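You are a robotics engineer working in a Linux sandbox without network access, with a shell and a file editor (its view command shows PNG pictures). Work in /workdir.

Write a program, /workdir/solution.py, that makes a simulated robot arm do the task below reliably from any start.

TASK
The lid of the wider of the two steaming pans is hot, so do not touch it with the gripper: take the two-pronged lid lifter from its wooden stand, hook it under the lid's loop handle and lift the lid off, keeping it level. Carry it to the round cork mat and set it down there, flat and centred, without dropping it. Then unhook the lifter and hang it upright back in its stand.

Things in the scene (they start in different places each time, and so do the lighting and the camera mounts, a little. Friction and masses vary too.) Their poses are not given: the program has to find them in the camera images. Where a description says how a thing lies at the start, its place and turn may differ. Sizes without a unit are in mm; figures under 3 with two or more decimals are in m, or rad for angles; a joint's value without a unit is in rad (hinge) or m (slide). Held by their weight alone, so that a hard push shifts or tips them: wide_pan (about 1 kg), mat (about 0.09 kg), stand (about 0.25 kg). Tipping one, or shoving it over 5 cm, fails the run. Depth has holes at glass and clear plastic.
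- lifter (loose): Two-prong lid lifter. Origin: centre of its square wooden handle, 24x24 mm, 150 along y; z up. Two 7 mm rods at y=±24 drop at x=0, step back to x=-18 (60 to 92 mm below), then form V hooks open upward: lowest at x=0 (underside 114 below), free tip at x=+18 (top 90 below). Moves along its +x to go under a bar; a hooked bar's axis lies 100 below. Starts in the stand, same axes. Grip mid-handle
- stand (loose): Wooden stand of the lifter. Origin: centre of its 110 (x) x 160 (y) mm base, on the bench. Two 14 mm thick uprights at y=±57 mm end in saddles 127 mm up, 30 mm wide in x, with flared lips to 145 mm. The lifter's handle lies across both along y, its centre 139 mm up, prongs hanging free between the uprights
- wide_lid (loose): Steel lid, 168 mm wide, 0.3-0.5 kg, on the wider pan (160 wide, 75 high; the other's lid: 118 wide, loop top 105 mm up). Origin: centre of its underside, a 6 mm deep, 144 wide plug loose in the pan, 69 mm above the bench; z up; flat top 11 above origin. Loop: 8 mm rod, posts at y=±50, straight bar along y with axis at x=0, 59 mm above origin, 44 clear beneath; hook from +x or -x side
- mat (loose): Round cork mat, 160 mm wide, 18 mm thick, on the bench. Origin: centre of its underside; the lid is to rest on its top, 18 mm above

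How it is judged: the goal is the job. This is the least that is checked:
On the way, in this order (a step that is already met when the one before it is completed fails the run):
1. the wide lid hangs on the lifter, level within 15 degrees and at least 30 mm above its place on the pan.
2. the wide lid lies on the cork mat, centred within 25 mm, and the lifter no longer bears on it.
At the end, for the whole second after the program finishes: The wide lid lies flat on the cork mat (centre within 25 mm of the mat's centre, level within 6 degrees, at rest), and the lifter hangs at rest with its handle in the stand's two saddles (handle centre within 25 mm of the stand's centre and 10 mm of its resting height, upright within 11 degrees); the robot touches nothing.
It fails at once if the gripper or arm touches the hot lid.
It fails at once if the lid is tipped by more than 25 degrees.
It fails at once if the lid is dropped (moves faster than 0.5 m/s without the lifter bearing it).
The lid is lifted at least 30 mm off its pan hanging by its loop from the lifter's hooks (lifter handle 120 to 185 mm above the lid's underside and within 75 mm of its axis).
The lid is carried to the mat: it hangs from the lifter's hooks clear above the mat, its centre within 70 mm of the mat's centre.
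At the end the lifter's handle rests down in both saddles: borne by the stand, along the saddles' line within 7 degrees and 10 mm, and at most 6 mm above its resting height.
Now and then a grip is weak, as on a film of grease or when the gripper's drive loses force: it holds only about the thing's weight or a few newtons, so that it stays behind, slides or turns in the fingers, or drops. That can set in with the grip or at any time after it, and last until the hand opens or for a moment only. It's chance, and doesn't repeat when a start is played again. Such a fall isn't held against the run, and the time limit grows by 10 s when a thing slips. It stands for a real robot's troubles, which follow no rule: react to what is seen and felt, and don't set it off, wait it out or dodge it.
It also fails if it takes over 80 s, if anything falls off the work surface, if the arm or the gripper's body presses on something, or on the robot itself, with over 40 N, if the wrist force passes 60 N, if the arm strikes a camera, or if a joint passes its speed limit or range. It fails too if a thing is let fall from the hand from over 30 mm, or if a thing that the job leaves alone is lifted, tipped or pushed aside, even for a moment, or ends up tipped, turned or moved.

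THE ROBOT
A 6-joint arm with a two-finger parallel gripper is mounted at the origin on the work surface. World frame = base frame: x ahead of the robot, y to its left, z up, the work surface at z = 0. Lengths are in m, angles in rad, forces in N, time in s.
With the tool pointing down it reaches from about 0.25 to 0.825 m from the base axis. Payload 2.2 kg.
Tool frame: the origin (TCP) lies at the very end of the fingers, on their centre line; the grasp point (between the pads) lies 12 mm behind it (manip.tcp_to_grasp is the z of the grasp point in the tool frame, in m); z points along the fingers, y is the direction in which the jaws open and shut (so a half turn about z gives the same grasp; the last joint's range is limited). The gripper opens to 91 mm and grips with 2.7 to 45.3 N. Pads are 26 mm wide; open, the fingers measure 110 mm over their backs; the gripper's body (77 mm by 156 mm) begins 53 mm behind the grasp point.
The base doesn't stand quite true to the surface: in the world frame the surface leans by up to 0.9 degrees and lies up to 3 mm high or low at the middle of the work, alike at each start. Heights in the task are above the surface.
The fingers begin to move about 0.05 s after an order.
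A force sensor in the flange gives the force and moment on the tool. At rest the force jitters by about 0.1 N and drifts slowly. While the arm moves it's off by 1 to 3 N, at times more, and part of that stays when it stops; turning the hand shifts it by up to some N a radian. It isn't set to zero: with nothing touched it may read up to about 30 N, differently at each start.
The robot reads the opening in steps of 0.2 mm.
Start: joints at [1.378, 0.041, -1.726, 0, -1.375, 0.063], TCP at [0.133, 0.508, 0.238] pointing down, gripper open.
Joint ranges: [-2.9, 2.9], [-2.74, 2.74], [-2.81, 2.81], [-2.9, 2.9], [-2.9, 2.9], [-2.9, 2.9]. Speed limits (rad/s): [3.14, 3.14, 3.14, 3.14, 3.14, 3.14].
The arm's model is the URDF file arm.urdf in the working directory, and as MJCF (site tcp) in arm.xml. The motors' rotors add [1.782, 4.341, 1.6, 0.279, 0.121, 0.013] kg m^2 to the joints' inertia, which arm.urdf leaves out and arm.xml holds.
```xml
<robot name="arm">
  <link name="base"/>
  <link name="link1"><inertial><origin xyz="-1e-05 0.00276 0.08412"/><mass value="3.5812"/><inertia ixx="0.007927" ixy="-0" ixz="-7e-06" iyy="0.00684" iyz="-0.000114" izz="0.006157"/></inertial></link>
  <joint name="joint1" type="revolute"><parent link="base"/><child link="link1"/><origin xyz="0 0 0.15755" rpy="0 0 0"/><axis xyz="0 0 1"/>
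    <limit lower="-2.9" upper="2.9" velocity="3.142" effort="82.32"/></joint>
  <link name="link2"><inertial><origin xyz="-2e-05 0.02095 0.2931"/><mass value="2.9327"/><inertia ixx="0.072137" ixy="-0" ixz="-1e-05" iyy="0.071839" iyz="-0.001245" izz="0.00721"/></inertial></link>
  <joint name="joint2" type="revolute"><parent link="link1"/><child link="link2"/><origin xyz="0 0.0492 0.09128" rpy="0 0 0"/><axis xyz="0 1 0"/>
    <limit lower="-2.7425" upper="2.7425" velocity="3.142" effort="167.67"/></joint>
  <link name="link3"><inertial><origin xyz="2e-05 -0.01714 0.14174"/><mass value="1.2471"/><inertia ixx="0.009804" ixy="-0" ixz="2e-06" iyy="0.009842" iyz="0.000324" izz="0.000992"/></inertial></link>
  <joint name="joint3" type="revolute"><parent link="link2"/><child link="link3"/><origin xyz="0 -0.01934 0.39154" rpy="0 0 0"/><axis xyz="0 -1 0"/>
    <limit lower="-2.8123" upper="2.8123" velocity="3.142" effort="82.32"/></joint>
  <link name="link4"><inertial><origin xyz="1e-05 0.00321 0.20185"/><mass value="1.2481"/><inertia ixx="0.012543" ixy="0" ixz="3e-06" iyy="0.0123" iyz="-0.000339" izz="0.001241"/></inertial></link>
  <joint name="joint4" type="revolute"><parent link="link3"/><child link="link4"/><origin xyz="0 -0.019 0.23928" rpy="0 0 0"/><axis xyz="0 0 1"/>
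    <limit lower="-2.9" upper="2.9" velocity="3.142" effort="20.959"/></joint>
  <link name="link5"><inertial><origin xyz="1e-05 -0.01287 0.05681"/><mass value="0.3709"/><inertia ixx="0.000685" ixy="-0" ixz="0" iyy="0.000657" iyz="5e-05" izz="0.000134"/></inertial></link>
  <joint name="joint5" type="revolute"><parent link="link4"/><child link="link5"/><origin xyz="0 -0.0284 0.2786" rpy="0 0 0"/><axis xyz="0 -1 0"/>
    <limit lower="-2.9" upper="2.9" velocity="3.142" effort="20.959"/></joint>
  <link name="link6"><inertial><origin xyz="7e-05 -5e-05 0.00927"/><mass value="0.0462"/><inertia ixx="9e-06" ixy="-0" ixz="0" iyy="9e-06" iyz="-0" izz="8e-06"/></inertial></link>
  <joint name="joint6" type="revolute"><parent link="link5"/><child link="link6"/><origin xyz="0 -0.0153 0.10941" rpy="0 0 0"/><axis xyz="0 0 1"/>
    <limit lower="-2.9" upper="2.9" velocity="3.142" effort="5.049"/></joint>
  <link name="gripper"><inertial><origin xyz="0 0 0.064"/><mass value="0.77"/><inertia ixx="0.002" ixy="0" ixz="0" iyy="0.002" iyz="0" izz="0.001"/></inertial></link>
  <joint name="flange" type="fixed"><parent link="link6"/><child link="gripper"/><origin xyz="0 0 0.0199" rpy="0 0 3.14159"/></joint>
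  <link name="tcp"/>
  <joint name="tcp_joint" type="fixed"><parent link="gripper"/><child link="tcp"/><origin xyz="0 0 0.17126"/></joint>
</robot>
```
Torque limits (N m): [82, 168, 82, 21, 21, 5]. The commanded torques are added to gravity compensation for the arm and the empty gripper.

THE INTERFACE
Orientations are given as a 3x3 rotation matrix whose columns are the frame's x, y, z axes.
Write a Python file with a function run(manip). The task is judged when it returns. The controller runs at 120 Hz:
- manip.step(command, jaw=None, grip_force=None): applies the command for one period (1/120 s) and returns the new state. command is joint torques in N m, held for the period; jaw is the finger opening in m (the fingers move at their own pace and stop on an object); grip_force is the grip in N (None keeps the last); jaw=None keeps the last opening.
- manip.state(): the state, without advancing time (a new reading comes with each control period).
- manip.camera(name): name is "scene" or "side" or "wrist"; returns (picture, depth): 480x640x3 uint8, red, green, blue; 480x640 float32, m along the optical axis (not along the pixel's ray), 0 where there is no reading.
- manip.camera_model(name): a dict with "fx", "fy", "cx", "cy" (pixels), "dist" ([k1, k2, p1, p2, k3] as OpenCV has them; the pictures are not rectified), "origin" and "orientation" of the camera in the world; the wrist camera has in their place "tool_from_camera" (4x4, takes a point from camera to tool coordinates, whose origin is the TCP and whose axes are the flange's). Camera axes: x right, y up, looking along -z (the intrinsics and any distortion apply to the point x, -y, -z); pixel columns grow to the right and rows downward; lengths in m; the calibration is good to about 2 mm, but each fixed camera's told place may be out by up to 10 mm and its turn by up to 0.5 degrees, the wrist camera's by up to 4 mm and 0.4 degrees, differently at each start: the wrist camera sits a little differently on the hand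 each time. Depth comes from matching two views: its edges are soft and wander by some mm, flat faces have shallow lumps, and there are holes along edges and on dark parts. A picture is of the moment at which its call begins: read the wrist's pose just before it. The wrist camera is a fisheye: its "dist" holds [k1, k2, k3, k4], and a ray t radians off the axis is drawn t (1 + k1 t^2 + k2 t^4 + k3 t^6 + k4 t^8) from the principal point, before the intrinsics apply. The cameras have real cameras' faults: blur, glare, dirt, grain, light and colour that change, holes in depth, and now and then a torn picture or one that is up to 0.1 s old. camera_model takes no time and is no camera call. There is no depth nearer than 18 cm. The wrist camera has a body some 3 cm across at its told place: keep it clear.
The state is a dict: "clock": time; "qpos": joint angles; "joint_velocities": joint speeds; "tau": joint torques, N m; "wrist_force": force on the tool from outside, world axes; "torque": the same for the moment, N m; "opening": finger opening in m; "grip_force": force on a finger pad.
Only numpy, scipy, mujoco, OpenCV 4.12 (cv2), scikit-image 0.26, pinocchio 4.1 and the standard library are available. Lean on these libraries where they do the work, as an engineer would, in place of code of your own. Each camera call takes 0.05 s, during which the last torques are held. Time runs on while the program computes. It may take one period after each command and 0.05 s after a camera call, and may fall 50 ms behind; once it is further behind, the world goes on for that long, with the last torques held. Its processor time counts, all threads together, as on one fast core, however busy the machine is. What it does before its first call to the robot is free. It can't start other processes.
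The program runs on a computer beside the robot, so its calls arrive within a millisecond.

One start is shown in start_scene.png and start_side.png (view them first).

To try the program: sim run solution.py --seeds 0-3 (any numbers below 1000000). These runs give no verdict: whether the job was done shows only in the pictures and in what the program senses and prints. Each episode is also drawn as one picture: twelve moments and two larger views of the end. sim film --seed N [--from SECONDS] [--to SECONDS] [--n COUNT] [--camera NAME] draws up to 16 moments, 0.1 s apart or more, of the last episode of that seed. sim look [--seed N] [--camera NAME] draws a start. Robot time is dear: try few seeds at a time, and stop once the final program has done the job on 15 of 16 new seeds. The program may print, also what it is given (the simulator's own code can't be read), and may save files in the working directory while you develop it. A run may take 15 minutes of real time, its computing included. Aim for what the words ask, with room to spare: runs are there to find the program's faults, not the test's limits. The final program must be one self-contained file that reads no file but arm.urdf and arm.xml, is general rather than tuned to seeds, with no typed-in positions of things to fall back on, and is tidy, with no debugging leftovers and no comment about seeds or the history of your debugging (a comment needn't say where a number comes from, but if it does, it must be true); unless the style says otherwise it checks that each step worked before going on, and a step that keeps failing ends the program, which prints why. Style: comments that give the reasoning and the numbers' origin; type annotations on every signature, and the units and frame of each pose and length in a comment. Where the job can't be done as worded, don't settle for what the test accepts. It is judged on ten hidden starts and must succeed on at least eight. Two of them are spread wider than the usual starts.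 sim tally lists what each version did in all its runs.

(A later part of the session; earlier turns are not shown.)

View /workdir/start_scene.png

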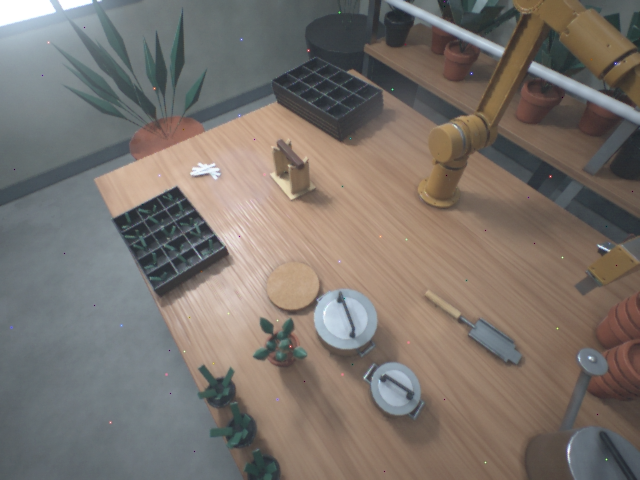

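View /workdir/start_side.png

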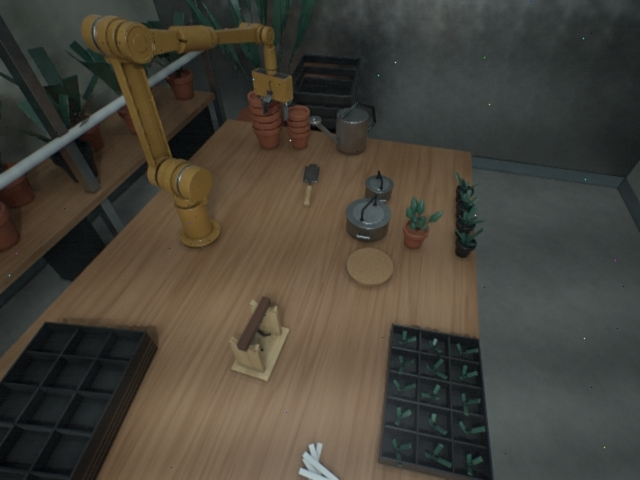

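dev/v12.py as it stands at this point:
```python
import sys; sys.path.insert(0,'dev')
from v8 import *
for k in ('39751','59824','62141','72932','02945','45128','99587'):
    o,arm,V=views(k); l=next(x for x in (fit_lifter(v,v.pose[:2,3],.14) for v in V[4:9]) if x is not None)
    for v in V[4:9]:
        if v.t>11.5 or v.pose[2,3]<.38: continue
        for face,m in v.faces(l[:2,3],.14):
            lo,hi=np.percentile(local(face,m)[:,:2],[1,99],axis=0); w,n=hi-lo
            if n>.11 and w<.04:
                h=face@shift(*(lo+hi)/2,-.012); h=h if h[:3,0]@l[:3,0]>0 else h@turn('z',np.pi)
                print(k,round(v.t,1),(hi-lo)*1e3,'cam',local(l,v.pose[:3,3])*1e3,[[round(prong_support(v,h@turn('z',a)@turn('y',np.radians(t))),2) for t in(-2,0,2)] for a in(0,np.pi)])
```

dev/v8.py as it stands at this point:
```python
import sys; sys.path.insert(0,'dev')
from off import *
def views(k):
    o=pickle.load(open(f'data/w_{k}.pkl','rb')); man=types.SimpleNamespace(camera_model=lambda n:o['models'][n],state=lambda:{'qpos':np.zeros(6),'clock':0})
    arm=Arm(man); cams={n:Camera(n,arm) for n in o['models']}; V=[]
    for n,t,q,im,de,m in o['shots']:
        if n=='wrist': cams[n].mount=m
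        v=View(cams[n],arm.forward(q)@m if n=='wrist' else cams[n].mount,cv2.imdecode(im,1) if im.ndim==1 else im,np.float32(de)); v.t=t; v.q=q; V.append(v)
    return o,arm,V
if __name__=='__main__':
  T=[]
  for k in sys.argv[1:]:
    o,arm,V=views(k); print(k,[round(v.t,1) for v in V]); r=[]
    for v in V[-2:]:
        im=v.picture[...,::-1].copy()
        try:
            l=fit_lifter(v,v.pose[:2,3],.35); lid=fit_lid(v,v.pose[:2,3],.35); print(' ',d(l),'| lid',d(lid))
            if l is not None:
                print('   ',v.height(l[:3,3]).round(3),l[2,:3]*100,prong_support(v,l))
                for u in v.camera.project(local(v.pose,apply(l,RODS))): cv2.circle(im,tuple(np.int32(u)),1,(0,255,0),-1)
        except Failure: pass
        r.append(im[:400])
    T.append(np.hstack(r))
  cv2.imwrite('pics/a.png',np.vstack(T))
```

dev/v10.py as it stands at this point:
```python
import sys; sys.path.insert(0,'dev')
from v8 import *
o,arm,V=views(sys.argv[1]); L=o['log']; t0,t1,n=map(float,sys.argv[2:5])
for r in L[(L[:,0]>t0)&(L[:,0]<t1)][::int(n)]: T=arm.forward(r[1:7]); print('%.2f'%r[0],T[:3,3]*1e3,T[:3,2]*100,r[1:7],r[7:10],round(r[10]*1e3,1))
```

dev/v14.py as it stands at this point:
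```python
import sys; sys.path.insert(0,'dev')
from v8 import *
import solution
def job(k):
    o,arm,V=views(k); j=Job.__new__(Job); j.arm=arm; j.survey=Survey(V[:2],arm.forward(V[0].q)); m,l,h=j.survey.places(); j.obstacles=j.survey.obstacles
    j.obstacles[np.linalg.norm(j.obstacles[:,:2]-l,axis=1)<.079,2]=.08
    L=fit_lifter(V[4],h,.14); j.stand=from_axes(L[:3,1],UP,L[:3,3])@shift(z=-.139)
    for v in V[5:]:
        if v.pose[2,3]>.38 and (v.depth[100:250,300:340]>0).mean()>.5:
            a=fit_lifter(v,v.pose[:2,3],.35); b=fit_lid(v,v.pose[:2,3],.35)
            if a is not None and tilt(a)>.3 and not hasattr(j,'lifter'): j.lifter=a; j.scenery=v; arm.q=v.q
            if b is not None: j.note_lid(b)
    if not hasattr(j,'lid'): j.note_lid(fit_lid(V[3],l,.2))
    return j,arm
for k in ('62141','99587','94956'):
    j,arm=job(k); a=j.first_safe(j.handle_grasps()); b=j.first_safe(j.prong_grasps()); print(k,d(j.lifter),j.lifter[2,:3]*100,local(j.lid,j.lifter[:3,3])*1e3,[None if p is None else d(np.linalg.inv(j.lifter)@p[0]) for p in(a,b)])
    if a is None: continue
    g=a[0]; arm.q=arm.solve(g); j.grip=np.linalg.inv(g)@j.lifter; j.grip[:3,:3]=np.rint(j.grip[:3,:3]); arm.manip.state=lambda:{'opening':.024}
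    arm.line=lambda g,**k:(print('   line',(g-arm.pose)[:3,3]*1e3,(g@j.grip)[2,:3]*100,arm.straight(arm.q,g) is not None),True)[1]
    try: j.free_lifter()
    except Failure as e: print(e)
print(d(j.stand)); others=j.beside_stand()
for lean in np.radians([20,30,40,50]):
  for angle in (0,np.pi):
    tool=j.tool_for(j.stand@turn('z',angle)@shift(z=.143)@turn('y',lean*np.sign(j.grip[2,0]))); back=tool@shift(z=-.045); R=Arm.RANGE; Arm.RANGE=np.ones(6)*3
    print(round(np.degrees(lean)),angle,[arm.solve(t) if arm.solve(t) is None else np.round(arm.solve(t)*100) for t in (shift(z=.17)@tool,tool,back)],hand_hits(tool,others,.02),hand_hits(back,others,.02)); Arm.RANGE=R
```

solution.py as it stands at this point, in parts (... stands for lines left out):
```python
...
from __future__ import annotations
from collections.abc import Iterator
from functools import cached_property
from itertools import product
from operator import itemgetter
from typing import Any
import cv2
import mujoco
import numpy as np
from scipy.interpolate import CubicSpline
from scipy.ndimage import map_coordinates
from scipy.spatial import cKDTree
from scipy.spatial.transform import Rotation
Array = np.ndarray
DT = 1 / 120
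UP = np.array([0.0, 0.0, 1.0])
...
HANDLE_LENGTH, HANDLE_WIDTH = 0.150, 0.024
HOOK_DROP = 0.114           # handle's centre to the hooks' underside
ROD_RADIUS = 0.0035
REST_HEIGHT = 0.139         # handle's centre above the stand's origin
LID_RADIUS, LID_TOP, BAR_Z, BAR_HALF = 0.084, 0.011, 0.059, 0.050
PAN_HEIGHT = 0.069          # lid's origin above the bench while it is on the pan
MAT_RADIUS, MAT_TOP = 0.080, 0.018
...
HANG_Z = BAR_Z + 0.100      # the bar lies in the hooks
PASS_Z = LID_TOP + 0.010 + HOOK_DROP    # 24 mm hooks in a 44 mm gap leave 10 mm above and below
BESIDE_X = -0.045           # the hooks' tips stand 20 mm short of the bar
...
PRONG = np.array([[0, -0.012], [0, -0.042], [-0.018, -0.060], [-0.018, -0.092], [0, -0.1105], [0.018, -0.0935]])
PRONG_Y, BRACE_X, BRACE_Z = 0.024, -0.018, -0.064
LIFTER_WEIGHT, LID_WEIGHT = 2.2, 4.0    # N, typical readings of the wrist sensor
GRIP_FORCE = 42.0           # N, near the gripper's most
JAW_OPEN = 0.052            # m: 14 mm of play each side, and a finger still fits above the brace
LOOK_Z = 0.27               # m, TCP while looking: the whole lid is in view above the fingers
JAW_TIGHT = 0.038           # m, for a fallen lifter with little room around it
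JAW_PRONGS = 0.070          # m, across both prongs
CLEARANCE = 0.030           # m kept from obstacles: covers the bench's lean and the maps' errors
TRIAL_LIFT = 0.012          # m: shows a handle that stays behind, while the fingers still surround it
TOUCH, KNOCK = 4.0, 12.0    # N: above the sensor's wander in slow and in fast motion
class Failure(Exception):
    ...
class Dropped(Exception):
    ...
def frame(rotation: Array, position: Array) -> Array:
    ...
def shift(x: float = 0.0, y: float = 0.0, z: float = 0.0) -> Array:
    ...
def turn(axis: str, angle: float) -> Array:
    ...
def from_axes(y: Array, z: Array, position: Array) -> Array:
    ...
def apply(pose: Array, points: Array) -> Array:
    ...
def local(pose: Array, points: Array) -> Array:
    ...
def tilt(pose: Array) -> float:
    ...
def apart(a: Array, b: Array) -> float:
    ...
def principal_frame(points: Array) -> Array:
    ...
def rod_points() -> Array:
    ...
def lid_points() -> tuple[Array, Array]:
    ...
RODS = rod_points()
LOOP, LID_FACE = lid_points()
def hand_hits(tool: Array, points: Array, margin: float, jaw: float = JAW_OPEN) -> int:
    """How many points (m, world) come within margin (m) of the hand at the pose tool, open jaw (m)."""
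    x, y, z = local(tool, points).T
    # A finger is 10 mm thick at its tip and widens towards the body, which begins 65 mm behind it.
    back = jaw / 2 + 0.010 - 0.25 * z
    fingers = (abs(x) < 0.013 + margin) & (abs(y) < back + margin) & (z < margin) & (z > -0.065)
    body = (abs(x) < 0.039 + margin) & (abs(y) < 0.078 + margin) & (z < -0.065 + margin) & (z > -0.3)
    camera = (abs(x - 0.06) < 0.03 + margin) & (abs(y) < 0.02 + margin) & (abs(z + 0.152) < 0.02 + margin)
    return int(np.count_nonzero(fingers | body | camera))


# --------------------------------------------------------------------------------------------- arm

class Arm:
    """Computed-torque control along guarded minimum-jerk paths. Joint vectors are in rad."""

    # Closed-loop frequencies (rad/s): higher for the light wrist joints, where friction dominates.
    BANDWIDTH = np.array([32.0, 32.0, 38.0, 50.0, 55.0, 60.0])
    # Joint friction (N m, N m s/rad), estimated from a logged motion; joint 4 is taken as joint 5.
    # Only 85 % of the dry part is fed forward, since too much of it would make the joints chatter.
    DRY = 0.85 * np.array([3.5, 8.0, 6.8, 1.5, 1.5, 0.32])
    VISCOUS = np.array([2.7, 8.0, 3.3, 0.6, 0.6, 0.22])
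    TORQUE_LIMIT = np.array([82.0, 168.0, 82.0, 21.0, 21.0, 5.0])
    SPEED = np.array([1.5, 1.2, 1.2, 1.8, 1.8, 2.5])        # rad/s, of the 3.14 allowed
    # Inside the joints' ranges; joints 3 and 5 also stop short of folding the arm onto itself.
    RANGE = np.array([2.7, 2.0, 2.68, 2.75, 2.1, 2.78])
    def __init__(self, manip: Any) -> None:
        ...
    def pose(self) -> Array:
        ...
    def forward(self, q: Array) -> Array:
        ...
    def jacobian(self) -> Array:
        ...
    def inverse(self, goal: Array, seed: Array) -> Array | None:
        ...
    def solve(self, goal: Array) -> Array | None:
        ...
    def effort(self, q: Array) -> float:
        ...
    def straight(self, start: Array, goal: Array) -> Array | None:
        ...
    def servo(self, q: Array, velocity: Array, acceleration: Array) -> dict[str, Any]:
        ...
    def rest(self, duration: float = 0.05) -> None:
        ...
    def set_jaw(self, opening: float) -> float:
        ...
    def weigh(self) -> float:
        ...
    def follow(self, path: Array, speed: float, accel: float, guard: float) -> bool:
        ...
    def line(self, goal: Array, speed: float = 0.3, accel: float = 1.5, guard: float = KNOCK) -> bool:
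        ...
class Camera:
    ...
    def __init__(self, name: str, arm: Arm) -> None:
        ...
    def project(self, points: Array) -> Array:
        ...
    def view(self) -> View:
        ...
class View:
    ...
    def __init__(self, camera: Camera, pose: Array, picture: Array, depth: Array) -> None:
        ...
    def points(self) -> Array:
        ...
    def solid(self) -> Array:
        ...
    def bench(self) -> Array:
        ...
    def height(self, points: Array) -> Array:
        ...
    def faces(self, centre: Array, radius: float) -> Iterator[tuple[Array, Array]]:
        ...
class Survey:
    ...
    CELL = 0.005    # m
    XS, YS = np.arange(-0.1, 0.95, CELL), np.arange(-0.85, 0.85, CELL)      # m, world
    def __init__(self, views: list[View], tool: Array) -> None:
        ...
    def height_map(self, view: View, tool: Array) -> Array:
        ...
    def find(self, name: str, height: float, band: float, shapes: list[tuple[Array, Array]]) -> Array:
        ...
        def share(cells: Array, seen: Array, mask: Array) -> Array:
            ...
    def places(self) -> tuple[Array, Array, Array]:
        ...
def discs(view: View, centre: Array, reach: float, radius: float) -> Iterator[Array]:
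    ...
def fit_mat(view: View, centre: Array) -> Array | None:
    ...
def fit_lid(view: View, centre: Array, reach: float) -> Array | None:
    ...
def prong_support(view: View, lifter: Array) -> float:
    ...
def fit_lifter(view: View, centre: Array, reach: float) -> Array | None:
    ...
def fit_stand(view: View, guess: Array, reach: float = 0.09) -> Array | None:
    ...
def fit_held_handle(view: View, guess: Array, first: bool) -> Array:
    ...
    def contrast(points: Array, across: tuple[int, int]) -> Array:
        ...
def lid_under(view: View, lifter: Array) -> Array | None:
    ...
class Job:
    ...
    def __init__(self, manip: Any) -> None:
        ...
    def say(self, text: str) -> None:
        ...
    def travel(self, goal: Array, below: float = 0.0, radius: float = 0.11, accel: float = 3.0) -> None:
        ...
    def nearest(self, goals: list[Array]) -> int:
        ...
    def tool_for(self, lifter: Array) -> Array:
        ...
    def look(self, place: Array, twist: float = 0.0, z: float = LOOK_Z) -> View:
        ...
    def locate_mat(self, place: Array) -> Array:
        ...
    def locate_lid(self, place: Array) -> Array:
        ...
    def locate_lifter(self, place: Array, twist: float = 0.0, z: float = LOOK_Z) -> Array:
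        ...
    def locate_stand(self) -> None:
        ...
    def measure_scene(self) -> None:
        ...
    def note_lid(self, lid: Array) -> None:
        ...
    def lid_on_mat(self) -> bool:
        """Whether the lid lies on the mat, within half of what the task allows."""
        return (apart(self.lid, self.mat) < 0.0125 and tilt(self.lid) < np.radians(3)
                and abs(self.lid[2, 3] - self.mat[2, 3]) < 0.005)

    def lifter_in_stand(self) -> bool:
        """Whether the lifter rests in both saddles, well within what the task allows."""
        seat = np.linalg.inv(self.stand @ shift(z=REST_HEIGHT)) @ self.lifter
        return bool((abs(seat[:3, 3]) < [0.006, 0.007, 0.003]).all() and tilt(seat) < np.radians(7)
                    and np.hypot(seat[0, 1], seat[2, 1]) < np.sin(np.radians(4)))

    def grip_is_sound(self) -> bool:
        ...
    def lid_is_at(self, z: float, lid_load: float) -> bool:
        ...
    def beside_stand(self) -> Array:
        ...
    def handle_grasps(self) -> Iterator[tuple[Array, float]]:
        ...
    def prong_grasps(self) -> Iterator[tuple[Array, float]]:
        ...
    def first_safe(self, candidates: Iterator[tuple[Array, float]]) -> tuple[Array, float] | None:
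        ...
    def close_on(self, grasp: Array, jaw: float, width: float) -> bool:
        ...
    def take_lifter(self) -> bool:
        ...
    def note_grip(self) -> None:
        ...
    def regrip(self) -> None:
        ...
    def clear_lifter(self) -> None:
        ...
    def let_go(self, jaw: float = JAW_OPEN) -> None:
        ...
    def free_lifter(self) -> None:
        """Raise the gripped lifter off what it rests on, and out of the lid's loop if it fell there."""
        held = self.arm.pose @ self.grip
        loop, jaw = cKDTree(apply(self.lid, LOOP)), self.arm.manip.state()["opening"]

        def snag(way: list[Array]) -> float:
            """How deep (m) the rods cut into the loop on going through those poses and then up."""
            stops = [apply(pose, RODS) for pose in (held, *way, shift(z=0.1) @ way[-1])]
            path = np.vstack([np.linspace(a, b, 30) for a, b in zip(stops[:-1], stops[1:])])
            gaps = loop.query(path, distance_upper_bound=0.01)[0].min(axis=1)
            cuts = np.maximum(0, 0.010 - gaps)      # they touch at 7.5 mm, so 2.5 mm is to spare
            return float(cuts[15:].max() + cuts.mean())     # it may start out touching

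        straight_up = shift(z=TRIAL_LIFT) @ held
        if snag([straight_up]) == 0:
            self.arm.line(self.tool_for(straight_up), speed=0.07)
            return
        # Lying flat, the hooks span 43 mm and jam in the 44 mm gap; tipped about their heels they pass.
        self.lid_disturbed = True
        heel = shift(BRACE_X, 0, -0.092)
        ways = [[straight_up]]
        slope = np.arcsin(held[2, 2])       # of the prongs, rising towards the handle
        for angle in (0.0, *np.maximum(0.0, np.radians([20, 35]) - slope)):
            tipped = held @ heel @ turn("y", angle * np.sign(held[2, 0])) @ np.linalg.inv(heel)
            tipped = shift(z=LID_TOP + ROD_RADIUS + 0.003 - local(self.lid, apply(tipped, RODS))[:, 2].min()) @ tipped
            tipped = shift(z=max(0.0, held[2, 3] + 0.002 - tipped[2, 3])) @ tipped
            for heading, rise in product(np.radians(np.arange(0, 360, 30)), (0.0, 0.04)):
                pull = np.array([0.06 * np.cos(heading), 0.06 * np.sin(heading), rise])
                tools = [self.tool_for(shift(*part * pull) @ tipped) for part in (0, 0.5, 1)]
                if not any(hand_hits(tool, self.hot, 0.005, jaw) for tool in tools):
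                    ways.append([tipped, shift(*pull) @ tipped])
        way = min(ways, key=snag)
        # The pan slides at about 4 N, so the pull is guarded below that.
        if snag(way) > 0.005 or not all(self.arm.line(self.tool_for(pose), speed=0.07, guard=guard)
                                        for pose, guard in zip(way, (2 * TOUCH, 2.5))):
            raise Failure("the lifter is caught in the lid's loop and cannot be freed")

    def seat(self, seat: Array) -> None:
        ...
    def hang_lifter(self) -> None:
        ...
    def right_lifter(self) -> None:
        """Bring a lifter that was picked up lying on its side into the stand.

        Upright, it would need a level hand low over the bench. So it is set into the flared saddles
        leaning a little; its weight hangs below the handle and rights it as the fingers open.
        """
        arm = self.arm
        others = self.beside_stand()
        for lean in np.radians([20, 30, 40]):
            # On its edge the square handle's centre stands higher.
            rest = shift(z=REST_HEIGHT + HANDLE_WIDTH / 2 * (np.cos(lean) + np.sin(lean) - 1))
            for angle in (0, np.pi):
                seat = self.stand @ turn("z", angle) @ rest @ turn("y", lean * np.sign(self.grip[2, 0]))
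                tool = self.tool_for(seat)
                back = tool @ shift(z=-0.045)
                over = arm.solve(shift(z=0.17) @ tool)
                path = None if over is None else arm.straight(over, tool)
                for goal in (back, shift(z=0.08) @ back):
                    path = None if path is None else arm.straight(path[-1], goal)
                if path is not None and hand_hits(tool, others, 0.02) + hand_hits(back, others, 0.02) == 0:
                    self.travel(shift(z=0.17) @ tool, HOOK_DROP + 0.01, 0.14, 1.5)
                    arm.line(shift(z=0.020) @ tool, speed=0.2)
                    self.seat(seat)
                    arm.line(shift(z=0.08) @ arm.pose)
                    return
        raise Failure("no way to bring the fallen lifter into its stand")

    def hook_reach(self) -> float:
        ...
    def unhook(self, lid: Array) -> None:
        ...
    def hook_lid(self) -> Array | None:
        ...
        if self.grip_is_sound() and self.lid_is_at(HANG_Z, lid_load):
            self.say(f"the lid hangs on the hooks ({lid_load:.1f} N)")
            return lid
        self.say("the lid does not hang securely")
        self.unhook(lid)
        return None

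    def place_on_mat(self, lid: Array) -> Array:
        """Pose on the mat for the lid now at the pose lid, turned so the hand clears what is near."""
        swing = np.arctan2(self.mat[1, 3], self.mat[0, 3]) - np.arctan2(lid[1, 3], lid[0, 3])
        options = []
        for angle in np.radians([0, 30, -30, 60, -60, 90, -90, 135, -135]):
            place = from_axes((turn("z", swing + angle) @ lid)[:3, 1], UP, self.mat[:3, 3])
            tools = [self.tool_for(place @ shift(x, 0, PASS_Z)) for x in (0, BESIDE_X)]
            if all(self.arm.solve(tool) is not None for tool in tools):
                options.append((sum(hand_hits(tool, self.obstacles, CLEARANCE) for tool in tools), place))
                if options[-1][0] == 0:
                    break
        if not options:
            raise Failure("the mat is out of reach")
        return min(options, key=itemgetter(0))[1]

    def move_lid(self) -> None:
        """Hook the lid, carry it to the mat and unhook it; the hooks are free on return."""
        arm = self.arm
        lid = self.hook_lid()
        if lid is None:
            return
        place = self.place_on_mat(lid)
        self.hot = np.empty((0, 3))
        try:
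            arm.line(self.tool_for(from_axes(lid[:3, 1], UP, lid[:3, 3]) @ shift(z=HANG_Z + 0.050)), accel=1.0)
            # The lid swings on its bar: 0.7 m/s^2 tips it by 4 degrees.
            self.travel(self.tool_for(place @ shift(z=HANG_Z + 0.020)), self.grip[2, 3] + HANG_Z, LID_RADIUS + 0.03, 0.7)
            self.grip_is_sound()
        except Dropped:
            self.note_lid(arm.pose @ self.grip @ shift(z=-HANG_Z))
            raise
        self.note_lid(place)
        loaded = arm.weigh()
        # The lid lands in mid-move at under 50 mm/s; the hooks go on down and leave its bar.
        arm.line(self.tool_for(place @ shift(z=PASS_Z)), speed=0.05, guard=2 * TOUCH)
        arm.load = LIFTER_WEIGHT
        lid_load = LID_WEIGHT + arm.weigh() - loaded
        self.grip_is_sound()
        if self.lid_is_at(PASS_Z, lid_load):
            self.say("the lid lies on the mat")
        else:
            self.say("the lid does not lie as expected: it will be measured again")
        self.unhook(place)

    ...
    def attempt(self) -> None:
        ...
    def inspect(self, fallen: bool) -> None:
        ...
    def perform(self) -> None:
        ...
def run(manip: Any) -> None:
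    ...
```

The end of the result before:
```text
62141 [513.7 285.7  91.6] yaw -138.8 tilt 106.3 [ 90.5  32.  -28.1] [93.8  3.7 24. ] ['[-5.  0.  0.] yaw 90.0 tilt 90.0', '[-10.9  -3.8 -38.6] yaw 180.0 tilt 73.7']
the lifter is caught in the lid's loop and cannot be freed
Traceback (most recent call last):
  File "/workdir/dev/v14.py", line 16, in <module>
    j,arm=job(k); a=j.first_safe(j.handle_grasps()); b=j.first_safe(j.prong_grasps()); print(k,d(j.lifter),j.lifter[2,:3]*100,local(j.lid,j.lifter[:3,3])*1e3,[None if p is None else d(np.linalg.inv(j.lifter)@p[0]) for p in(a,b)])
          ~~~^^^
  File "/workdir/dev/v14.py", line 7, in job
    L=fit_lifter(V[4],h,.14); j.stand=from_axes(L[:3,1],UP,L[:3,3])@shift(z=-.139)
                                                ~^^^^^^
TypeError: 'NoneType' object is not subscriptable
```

```bash
cd /workdir; python3 - <<'EOF'
s=open('solution.py').read()
i=s.index("        slope = np.arcsin(held[2, 2])"); j=s.index("            for heading, rise in product")
s=s[:i]+'''        normal = self.lid[:3, 2]
        along = held[:3, 1] - normal * (held[:3, 1] @ normal)
        outward = np.cross(normal, along / np.linalg.norm(along)) * np.sign(held[:3, 0] @ normal)
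        poses = [shift(z=0.002) @ held]
        for slope in np.radians([20, 35]):
            tipped = from_axes(along, np.cos(slope) * outward + np.sin(slope) * normal, (held @ heel)[:3, 3]) @ np.linalg.inv(heel)
            tipped = shift(z=LID_TOP + ROD_RADIUS + 0.003 - local(self.lid, apply(tipped, RODS))[:, 2].min()) @ tipped
            if tipped[2, 3] > held[2, 3]:
                poses.append(tipped)
        for tipped in poses:
'''+s[j:]
open('solution.py','w').write(s)
EOF
sed -i 's/L=fit_lifter(V\[4\],h,.14);/L=next(x for x in (fit_lifter(v,h,.14) for v in V[4:7]) if x is not None);/' dev/v14.py
sed -i 's/^    try: j.free_lifter()/    solution.min=lambda *a,key=None,**k:(print("snag",sorted(map(key,a[0]))[:3]) if key and key.__name__=="snag" else 0,min(*a,**k,**({"key":key} if key else {})))[1]\n    try: j.free_lifter()/; s/^print(d(j.stand))/del solution.min; print(d(j.stand))/' dev/v14.py
sed -i 's/key.__name__=="snag"/getattr(key,"__name__","")=="snag"/' dev/v14.py
OMP_NUM_THREADS=1 python3 dev/v14.py; sed -i "s/for k in (.*):/for k in sys.argv[1:]:/" dev/v12.py; python3 dev/v12.py 99587 62141 94956 | grep -v '\[0.0, 0.0, 0.0\], \[0.0, 0.0, 0.0\]'
```

```text
62141 [513.7 285.7  91.6] yaw -138.8 tilt 106.3 [ 90.5  32.  -28.1] [93.8  3.7 24. ] ['[-5.  0.  0.] yaw 90.0 tilt 90.0', '[-10.9  -3.8 -38.6] yaw 180.0 tilt 73.7']
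snag [0.00194231999313388, 0.00194231999313388, 0.00612948933909923]
   line [23.6 -6.  61.4] [81.7 -1.1 57.6] True
   line [-28.3  24.   61.4] [81.7 -1.1 57.6] True
99587 [401.9 318.4  14.8] yaw -174.0 tilt 94.7 [-99.6  -1.7  -8.3] [ 70.  -56.8 -56.7] [None, '[-11.    0.1 -65.4] yaw 180.0 tilt 85.3']
94956 [279.6 205.1  13.5] yaw 124.0 tilt 95.6 [-99.5  -0.8  -9.7] [265.   36.  -54.6] ['[5. 0. 0.] yaw 90.0 tilt 90.0', '[ 11.9   0.1 -40.8] yaw -0.0 tilt 84.4']
   line [ 0.  0. 12.] [-99.5  -0.8  -9.7] True
[ 375.6 -219.9    4.4] yaw 0.4 tilt 0.0
20 0 [array([-125.,  -74., -262., -183.,  118.,  -21.]), array([-119.,  -31., -260.,  153., -107.,  250.]), array([-134.,  -43., -263.,  140., -119.,  258.])] 0 0
20 3.141592653589793 [array([ -28.,   53., -140.,  -39., -238.,  118.]), array([ -28.,   73., -147.,  -32., -213.,  130.]), array([ -26.,   80., -133.,  -31., -221.,  129.])] 0 0
30 0 [array([-103.,  -73., -238.,  101., -107., -292.]), array([-107.,  -44., -256.,  130.,  -92.,  281.]), array([-120.,  -58., -259.,  119., -106.,  290.])] 0 0
30 3.141592653589793 [array([ -29.,   44., -142.,  -34., -227.,  120.]), array([ -29.,   62., -153.,  -28., -201.,  130.]), array([ -27.,   67., -140.,  -28., -209.,  129.])] 0 0
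40 0 [array([ -90.,  -69., -229.,   76., -106., -269.]), array([-109.,  -50., -266., -203.,   87.,  -24.]), array([-123.,  -64., -267., -214.,  104.,  -18.])] 0 0
40 3.141592653589793 [array([ -30.,   35., -146.,  -28., -216.,  121.]), array([ -30.,   50., -160.,  -24., -188.,  130.]), array([ -28.,   54., -148.,  -24., -196.,  129.])] 0 0
50 0 [array([ -78.,  -63., -220.,   54., -110., -249.]), array([ -80.,  -48., -244.,   71.,  -79., -278.]), array([ -87.,  -60., -244.,   66.,  -93., -275.])] 0 0
50 3.141592653589793 [array([ -32.,   24., -151.,  -23., -205.,  121.]), array([ -32.,   38., -169.,  -21., -174.,  128.]), array([ -30.,   41., -158.,  -20., -183.,  128.])] 0 0
99587 4.9 [ 21.6 142.6] cam [ -5.1   5.7 275.6] [[0.0, 0.0, 0.0], [0.0, -0.19, -0.31]]
99587 5.4 [ 21.8 142.9] cam [-43.6  -5.9 304.4] [[0.0, 0.19, 0.27], [0.0, 0.0, 0.0]]
99587 7.6 [ 21.7 143.5] cam [ -5.8 -19.  275.1] [[0.03, 0.22, 0.24], [0.0, 0.0, 0.0]]
62141 5.7 [ 21.3 142.4] cam [  5.7   6.4 278.5] [[0.03, 0.0, 0.0], [-0.24, -0.3, -0.32]]
62141 7.9 [ 21.5 142.1] cam [ -8.1 -16.  278.1] [[0.04, 0.18, 0.16], [0.0, 0.0, 0.0]]
94956 3.9 [ 21.4 142.8] cam [  8.8  -4.4 278.5] [[0.05, 0.03, 0.0], [-0.27, -0.28, -0.34]]
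94956 6.1 [ 21.6 142.5] cam [ -7.1 -15.5 278.4] [[0.14, 0.22, 0.23], [0.0, 0.0, 0.0]]
```

```bash
cd /workdir; python3 - <<'EOF'
s=open('solution.py').read()
def rep(a,b,n=1):
    global s
    assert s.count(a)==n,a; s=s.replace(a,b)
rep("np.radians([20, 30, 40]):","np.radians([20, 30, 40, 50]):")
rep("shift(z=0.17) @ tool","shift(z=0.15) @ tool",2)
rep("2.75, 2.1, 2.78]","2.75, 2.15, 2.78]")
rep("within half of what the task allows","well within what the task allows")
rep("< 0.0125 and","< 0.016 and")
open('solution.py','w').write(s)
EOF
rm -f data/claim*; cat > dev/fault.json <<'EOF'
{"62141":{"kind":"drop","at":"lid_is_at","delay":0.0,"last":0.3},
"94956":{"kind":"drop","at":"hook_lid","delay":1.7,"last":0.3},
"99587":{"kind":"weak","at":"place_on_mat","delay":0.4,"last":100},
"pool":[{"kind":"weak","at":"place_on_mat","delay":2.4,"last":100}]}
EOF
time sim run dev/wrap.py --seeds 22-25
```

```text
seed 22: ran (71.38 s, 0.57 s of it while the program computed)
  peaks (forces smoothed over 0.04 s; joint_speed as a share of its limit): {'wrist_N': 7.28, 'joint_speed': 0.8}
  printed:
    key 62141 {'kind': 'drop', 'at': 'lid_is_at', 'delay': 0.0, 'last': 0.3}
      7.8 s  mat at [0.599 0.061 0.019], lid at [0.611 0.284 0.067], stand at [ 0.501 -0.255  0.005]
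    [inject drop at 17.8]
     17.9 s  the lid hangs on the hooks (4.2 N)
     18.5 s  the lifter has slipped out of the fingers
     51.3 s  the lid hangs on the hooks (4.4 N)
     56.5 s  the lid lies on the mat
     70.0 s  done: lid 1.3 mm from the mat's centre and 0.7 degrees from level, handle [-0.4  0.  -0.4] mm from its seat
seed 23: ran (67.59 s, 0.53 s of it while the program computed)
  peaks (forces smoothed over 0.04 s; joint_speed as a share of its limit): {'wrist_N': 8.19, 'joint_speed': 0.8}
  printed:
    key 99587 {'kind': 'weak', 'at': 'place_on_mat', 'delay': 0.4, 'last': 100}
      7.7 s  mat at [0.632 0.022 0.021], lid at [0.494 0.303 0.071], stand at [ 0.579 -0.293  0.007]
     18.0 s  the lid hangs on the hooks (5.1 N)
    [inject weak at 18.4]
     18.9 s  the lifter has slipped out of the fingers
     50.2 s  the lid hangs on the hooks (5.1 N)
     55.7 s  the lid lies on the mat
     66.2 s  done: lid 0.8 mm from the mat's centre and 1.0 degrees from level, handle [ 0.1 -0.4  0.2] mm from its seat
seed 24: ran (24.12 s, 0.63 s of it while the program computed)
  peaks (forces smoothed over 0.04 s; joint_speed as a share of its limit): {'wrist_N': 3.57, 'joint_speed': 0.8}
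  printed:
    key 94956 {'kind': 'drop', 'at': 'hook_lid', 'delay': 1.7, 'last': 0.3}
      6.2 s  mat at [0.492 0.395 0.015], lid at [0.467 0.012 0.07 ], stand at [ 0.376 -0.225  0.004]
      9.7 s  the handle has slipped 11 mm down and 0 mm along, and turned 0 degrees
    [inject drop at 13.3]
     14.1 s  the lifter has slipped out of the fingers
    Traceback (most recent call last):
      File "/workdir/dev/wrap.py", line 37, in run
        try: spy.job=solution.Job(spy); spy.job.perform()
                                        ~~~~~~~~~~~~~~~^^
      File "/workdir/solution.py", line 1184, in perform
        self.attempt()
        ~~~~~~~~~~~~^^
      File "/workdir/solution.py", line 1152, in attempt
        self.right_lifter()
        ~~~~~~~~~~~~~~~~~^^
      File "/workdir/solution.py", line 1047, in right_lifter
        self.travel(shift(z=0.15) @ tool, HOOK_DROP + 0.01, 0.14, 1.5)
        ~~~~~~~~~~~^^^^^^^^^^^^^^^^^^^^^^^^^^^^^^^^^^^^^^^^^^^^^^^^^^^
      File "/workdir/solution.py", line 683, in travel
        raise Failure(f"no clear way to {goal[:3, 3].round(3)}")
    solution.Failure: no clear way to [ 0.372 -0.225  0.295]
seed 25: ran (35.27 s, 0.53 s of it while the program computed)
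  peaks (forces smoothed over 0.04 s; joint_speed as a share of its limit): {'wrist_N': 9.5, 'joint_speed': 0.8}
  printed:
    key 17979 {'kind': 'weak', 'at': 'place_on_mat', 'delay': 2.4, 'last': 100}
      6.8 s  mat at [0.441 0.007 0.02 ], lid at [ 0.62  -0.174  0.072], stand at [ 0.459 -0.346  0.006]
     16.1 s  the lid hangs on the hooks (4.8 N)
    [inject weak at 18.5]
     19.0 s  the lifter has slipped out of the fingers
    Traceback (most recent call last):
      File "/workdir/dev/wrap.py", line 37, in run
        try: spy.job=solution.Job(spy); spy.job.perform()
                                        ~~~~~~~~~~~~~~~^^
      File "/workdir/solution.py", line 1184, in perform
        self.attempt()
        ~~~~~~~~~~~~^^
      File "/workdir/solution.py", line 1152, in attempt
        self.right_lifter()
        ~~~~~~~~~~~~~~~~~^^
      File "/workdir/solution.py", line 1049, in right_lifter
        self.seat(seat)
        ~~~~~~~~~^^^^^^
      File "/workdir/solution.py", line 1011, in seat
        raise Failure("the lifter does not go down into its stand")
    solution.Failure: the lifter does not go down into its stand
seed 22 drawn, picture: /workdir/pics/film_33_22.png
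seed 23 drawn, picture: /workdir/pics/film_33_23.png
seed 24 drawn, picture: /workdir/pics/film_33_24.png
seed 25 drawn, picture: /workdir/pics/film_33_25.png
4 run

real	2m5.572s
user	0m0.034s
sys	0m0.013s
```

View /workdir/pics/film_33_25.png

```bash
cd /workdir; python3 dev/v8.py 17979;  python3 dev/v10.py 17979 31.5 34.3 12
```

View /workdir/pics/a.png

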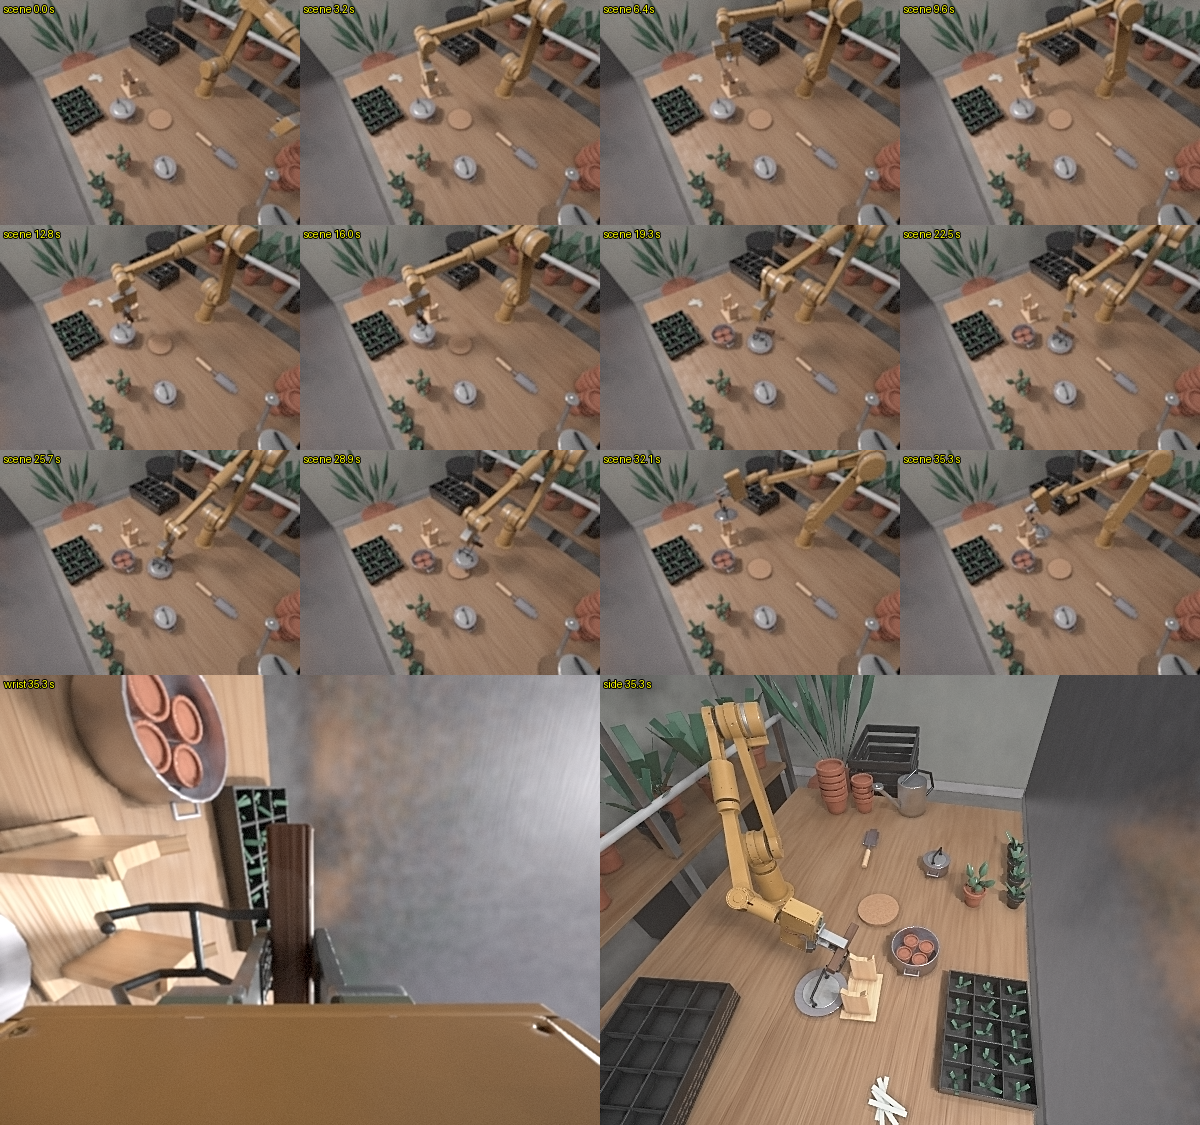

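```text
17979 [0.1, 0.2, 2.4, 3.4, 4.6, 6.8, 9.6, 10.1, 12.7, 15.9, 16.0, 21.4, 22.0, 25.2]
  [367.6 -41.7  44. ] yaw -162.6 tilt 96.0 | lid [439.2   0.   20.2] yaw 21.7 tilt 0.5
    0.042 [ 99.4  -0.3 -10.5] 0.7567567567567568
  None | lid None
31.51 [ 507.9 -447.1  411.3] [ 64.6 -67.5 -35.7] [-0.6 -0.3 -2.1 -1.1 -0.2  0.3] [ 1.  -7.4 -6. ] 23.9
31.61 [ 511.1 -449.5  415.6] [ 71.7 -62.7 -30.4] [-0.7 -0.3 -2.2 -1.2 -0.   0.2] [ 1.  -7.5 -5.1] 23.9
31.71 [ 511.7 -444.6  413.6] [ 78.  -56.3 -27.4] [-0.8 -0.3 -2.2 -1.2  0.2  0.1] [ 0.9 -8.  -5.9] 23.9
31.81 [ 509.5 -434.6  406.3] [ 83.1 -49.  -26.3] [-0.8 -0.3 -2.2 -1.3  0.3  0.1] [ 0.4 -7.5 -5.3] 23.9
31.91 [ 505.1 -420.9  395.5] [ 87.1 -41.2 -26.6] [-0.9 -0.3 -2.2 -1.4  0.4 -0. ] [ 1.  -7.5 -6. ] 23.9
32.01 [ 498.7 -406.   383.2] [ 89.9 -33.8 -27.7] [-0.9 -0.3 -2.3 -1.5  0.6 -0.1] [ 0.8 -9.4 -6.4] 23.9
32.11 [ 491.3 -390.9  370.9] [ 91.8 -26.8 -29.3] [-1.  -0.3 -2.3 -1.5  0.7 -0.2] [ 0.9 -8.3 -6.5] 23.9
32.21 [ 483.7 -377.3  359.9] [ 92.8 -20.9 -30.8] [-1.  -0.3 -2.3 -1.6  0.8 -0.2] [ 1.4 -8.  -5.4] 23.9
32.31 [ 476.7 -365.9  350.9] [ 93.3 -16.1 -32.1] [-1.1 -0.3 -2.3 -1.6  0.8 -0.2] [ 0.7 -7.8 -6.4] 23.9
32.41 [ 471.2 -357.1  344.3] [ 93.5 -12.6 -33. ] [-1.1 -0.3 -2.3 -1.7  0.9 -0.3] [ 0.2 -7.6 -6.2] 23.9
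32.51 [ 467.3 -351.2  339.8] [ 93.6 -10.2 -33.7] [-1.1 -0.3 -2.3 -1.7  0.9 -0.3] [ 0.8 -7.6 -5.5] 23.9
32.61 [ 465.  -347.8  337.3] [ 93.6  -8.9 -34.1] [-1.1 -0.3 -2.3 -1.7  0.9 -0.3] [ 0.4 -8.1 -5.9] 23.9
32.71 [ 464.2 -346.6  336.6] [ 93.6  -8.3 -34.2] [-1.1 -0.3 -2.3 -1.7  0.9 -0.3] [ 1.5 -7.7 -5.8] 23.9
32.81 [ 464.1 -346.4  336.6] [ 93.6  -8.3 -34.2] [-1.1 -0.3 -2.3 -1.7  0.9 -0.3] [ 1.1 -7.9 -5.6] 23.9
32.91 [ 464.1 -346.4  336.6] [ 93.6  -8.3 -34.2] [-1.1 -0.3 -2.3 -1.7  0.9 -0.3] [ 1.8 -8.8 -3.5] 23.9
33.01 [ 463.7 -346.2  327.2] [ 93.6  -8.3 -34.3] [-1.1 -0.3 -2.3 -1.7  0.9 -0.3] [ 0.9 -8.3 -4. ] 23.9
33.11 [ 463.8 -346.2  308.9] [ 93.6  -8.3 -34.3] [-1.1 -0.3 -2.3 -1.6  0.9 -0.4] [ 1.2 -7.6 -6.5] 23.9
33.21 [ 464.  -346.3  297.9] [ 93.6  -8.2 -34.1] [-1.1 -0.3 -2.4 -1.6  0.9 -0.4] [ 0.2 -7.1 -2.8] 23.9
33.31 [ 464.  -346.3  297. ] [ 93.6  -8.3 -34.1] [-1.1 -0.3 -2.4 -1.6  0.9 -0.4] [ 0.8 -7.7 -1.9] 23.9
33.41 [ 464.  -346.4  296.9] [ 93.6  -8.2 -34.1] [-1.1 -0.3 -2.4 -1.6  0.9 -0.4] [ 0.7 -7.5 -1. ] 23.9
33.51 [ 463.7 -346.4  293. ] [ 93.6  -8.3 -34.2] [-1.1 -0.2 -2.4 -1.6  0.9 -0.4] [ 1.  -7.6 -1.5] 23.9
33.61 [ 463.9 -346.3  285.7] [ 93.6  -8.3 -34.2] [-1.1 -0.2 -2.4 -1.6  0.9 -0.5] [ 0.5 -7.5 -1.2] 23.9
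33.71 [ 463.9 -346.2  273.6] [ 93.6  -8.2 -34.2] [-1.1 -0.2 -2.4 -1.6  0.9 -0.5] [ 1.1 -7.6 -1.1] 23.9
33.81 [ 464.  -346.7  261.1] [ 93.6  -8.3 -34.1] [-1.1 -0.2 -2.4 -1.5  0.9 -0.5] [-6.8 -9.3 -0.5] 24.1
33.91 [ 464.1 -346.4  262.3] [ 93.7  -8.3 -34. ] [-1.1 -0.2 -2.4 -1.5  0.9 -0.5] [-1.  -7.2 -0. ] 23.9
```

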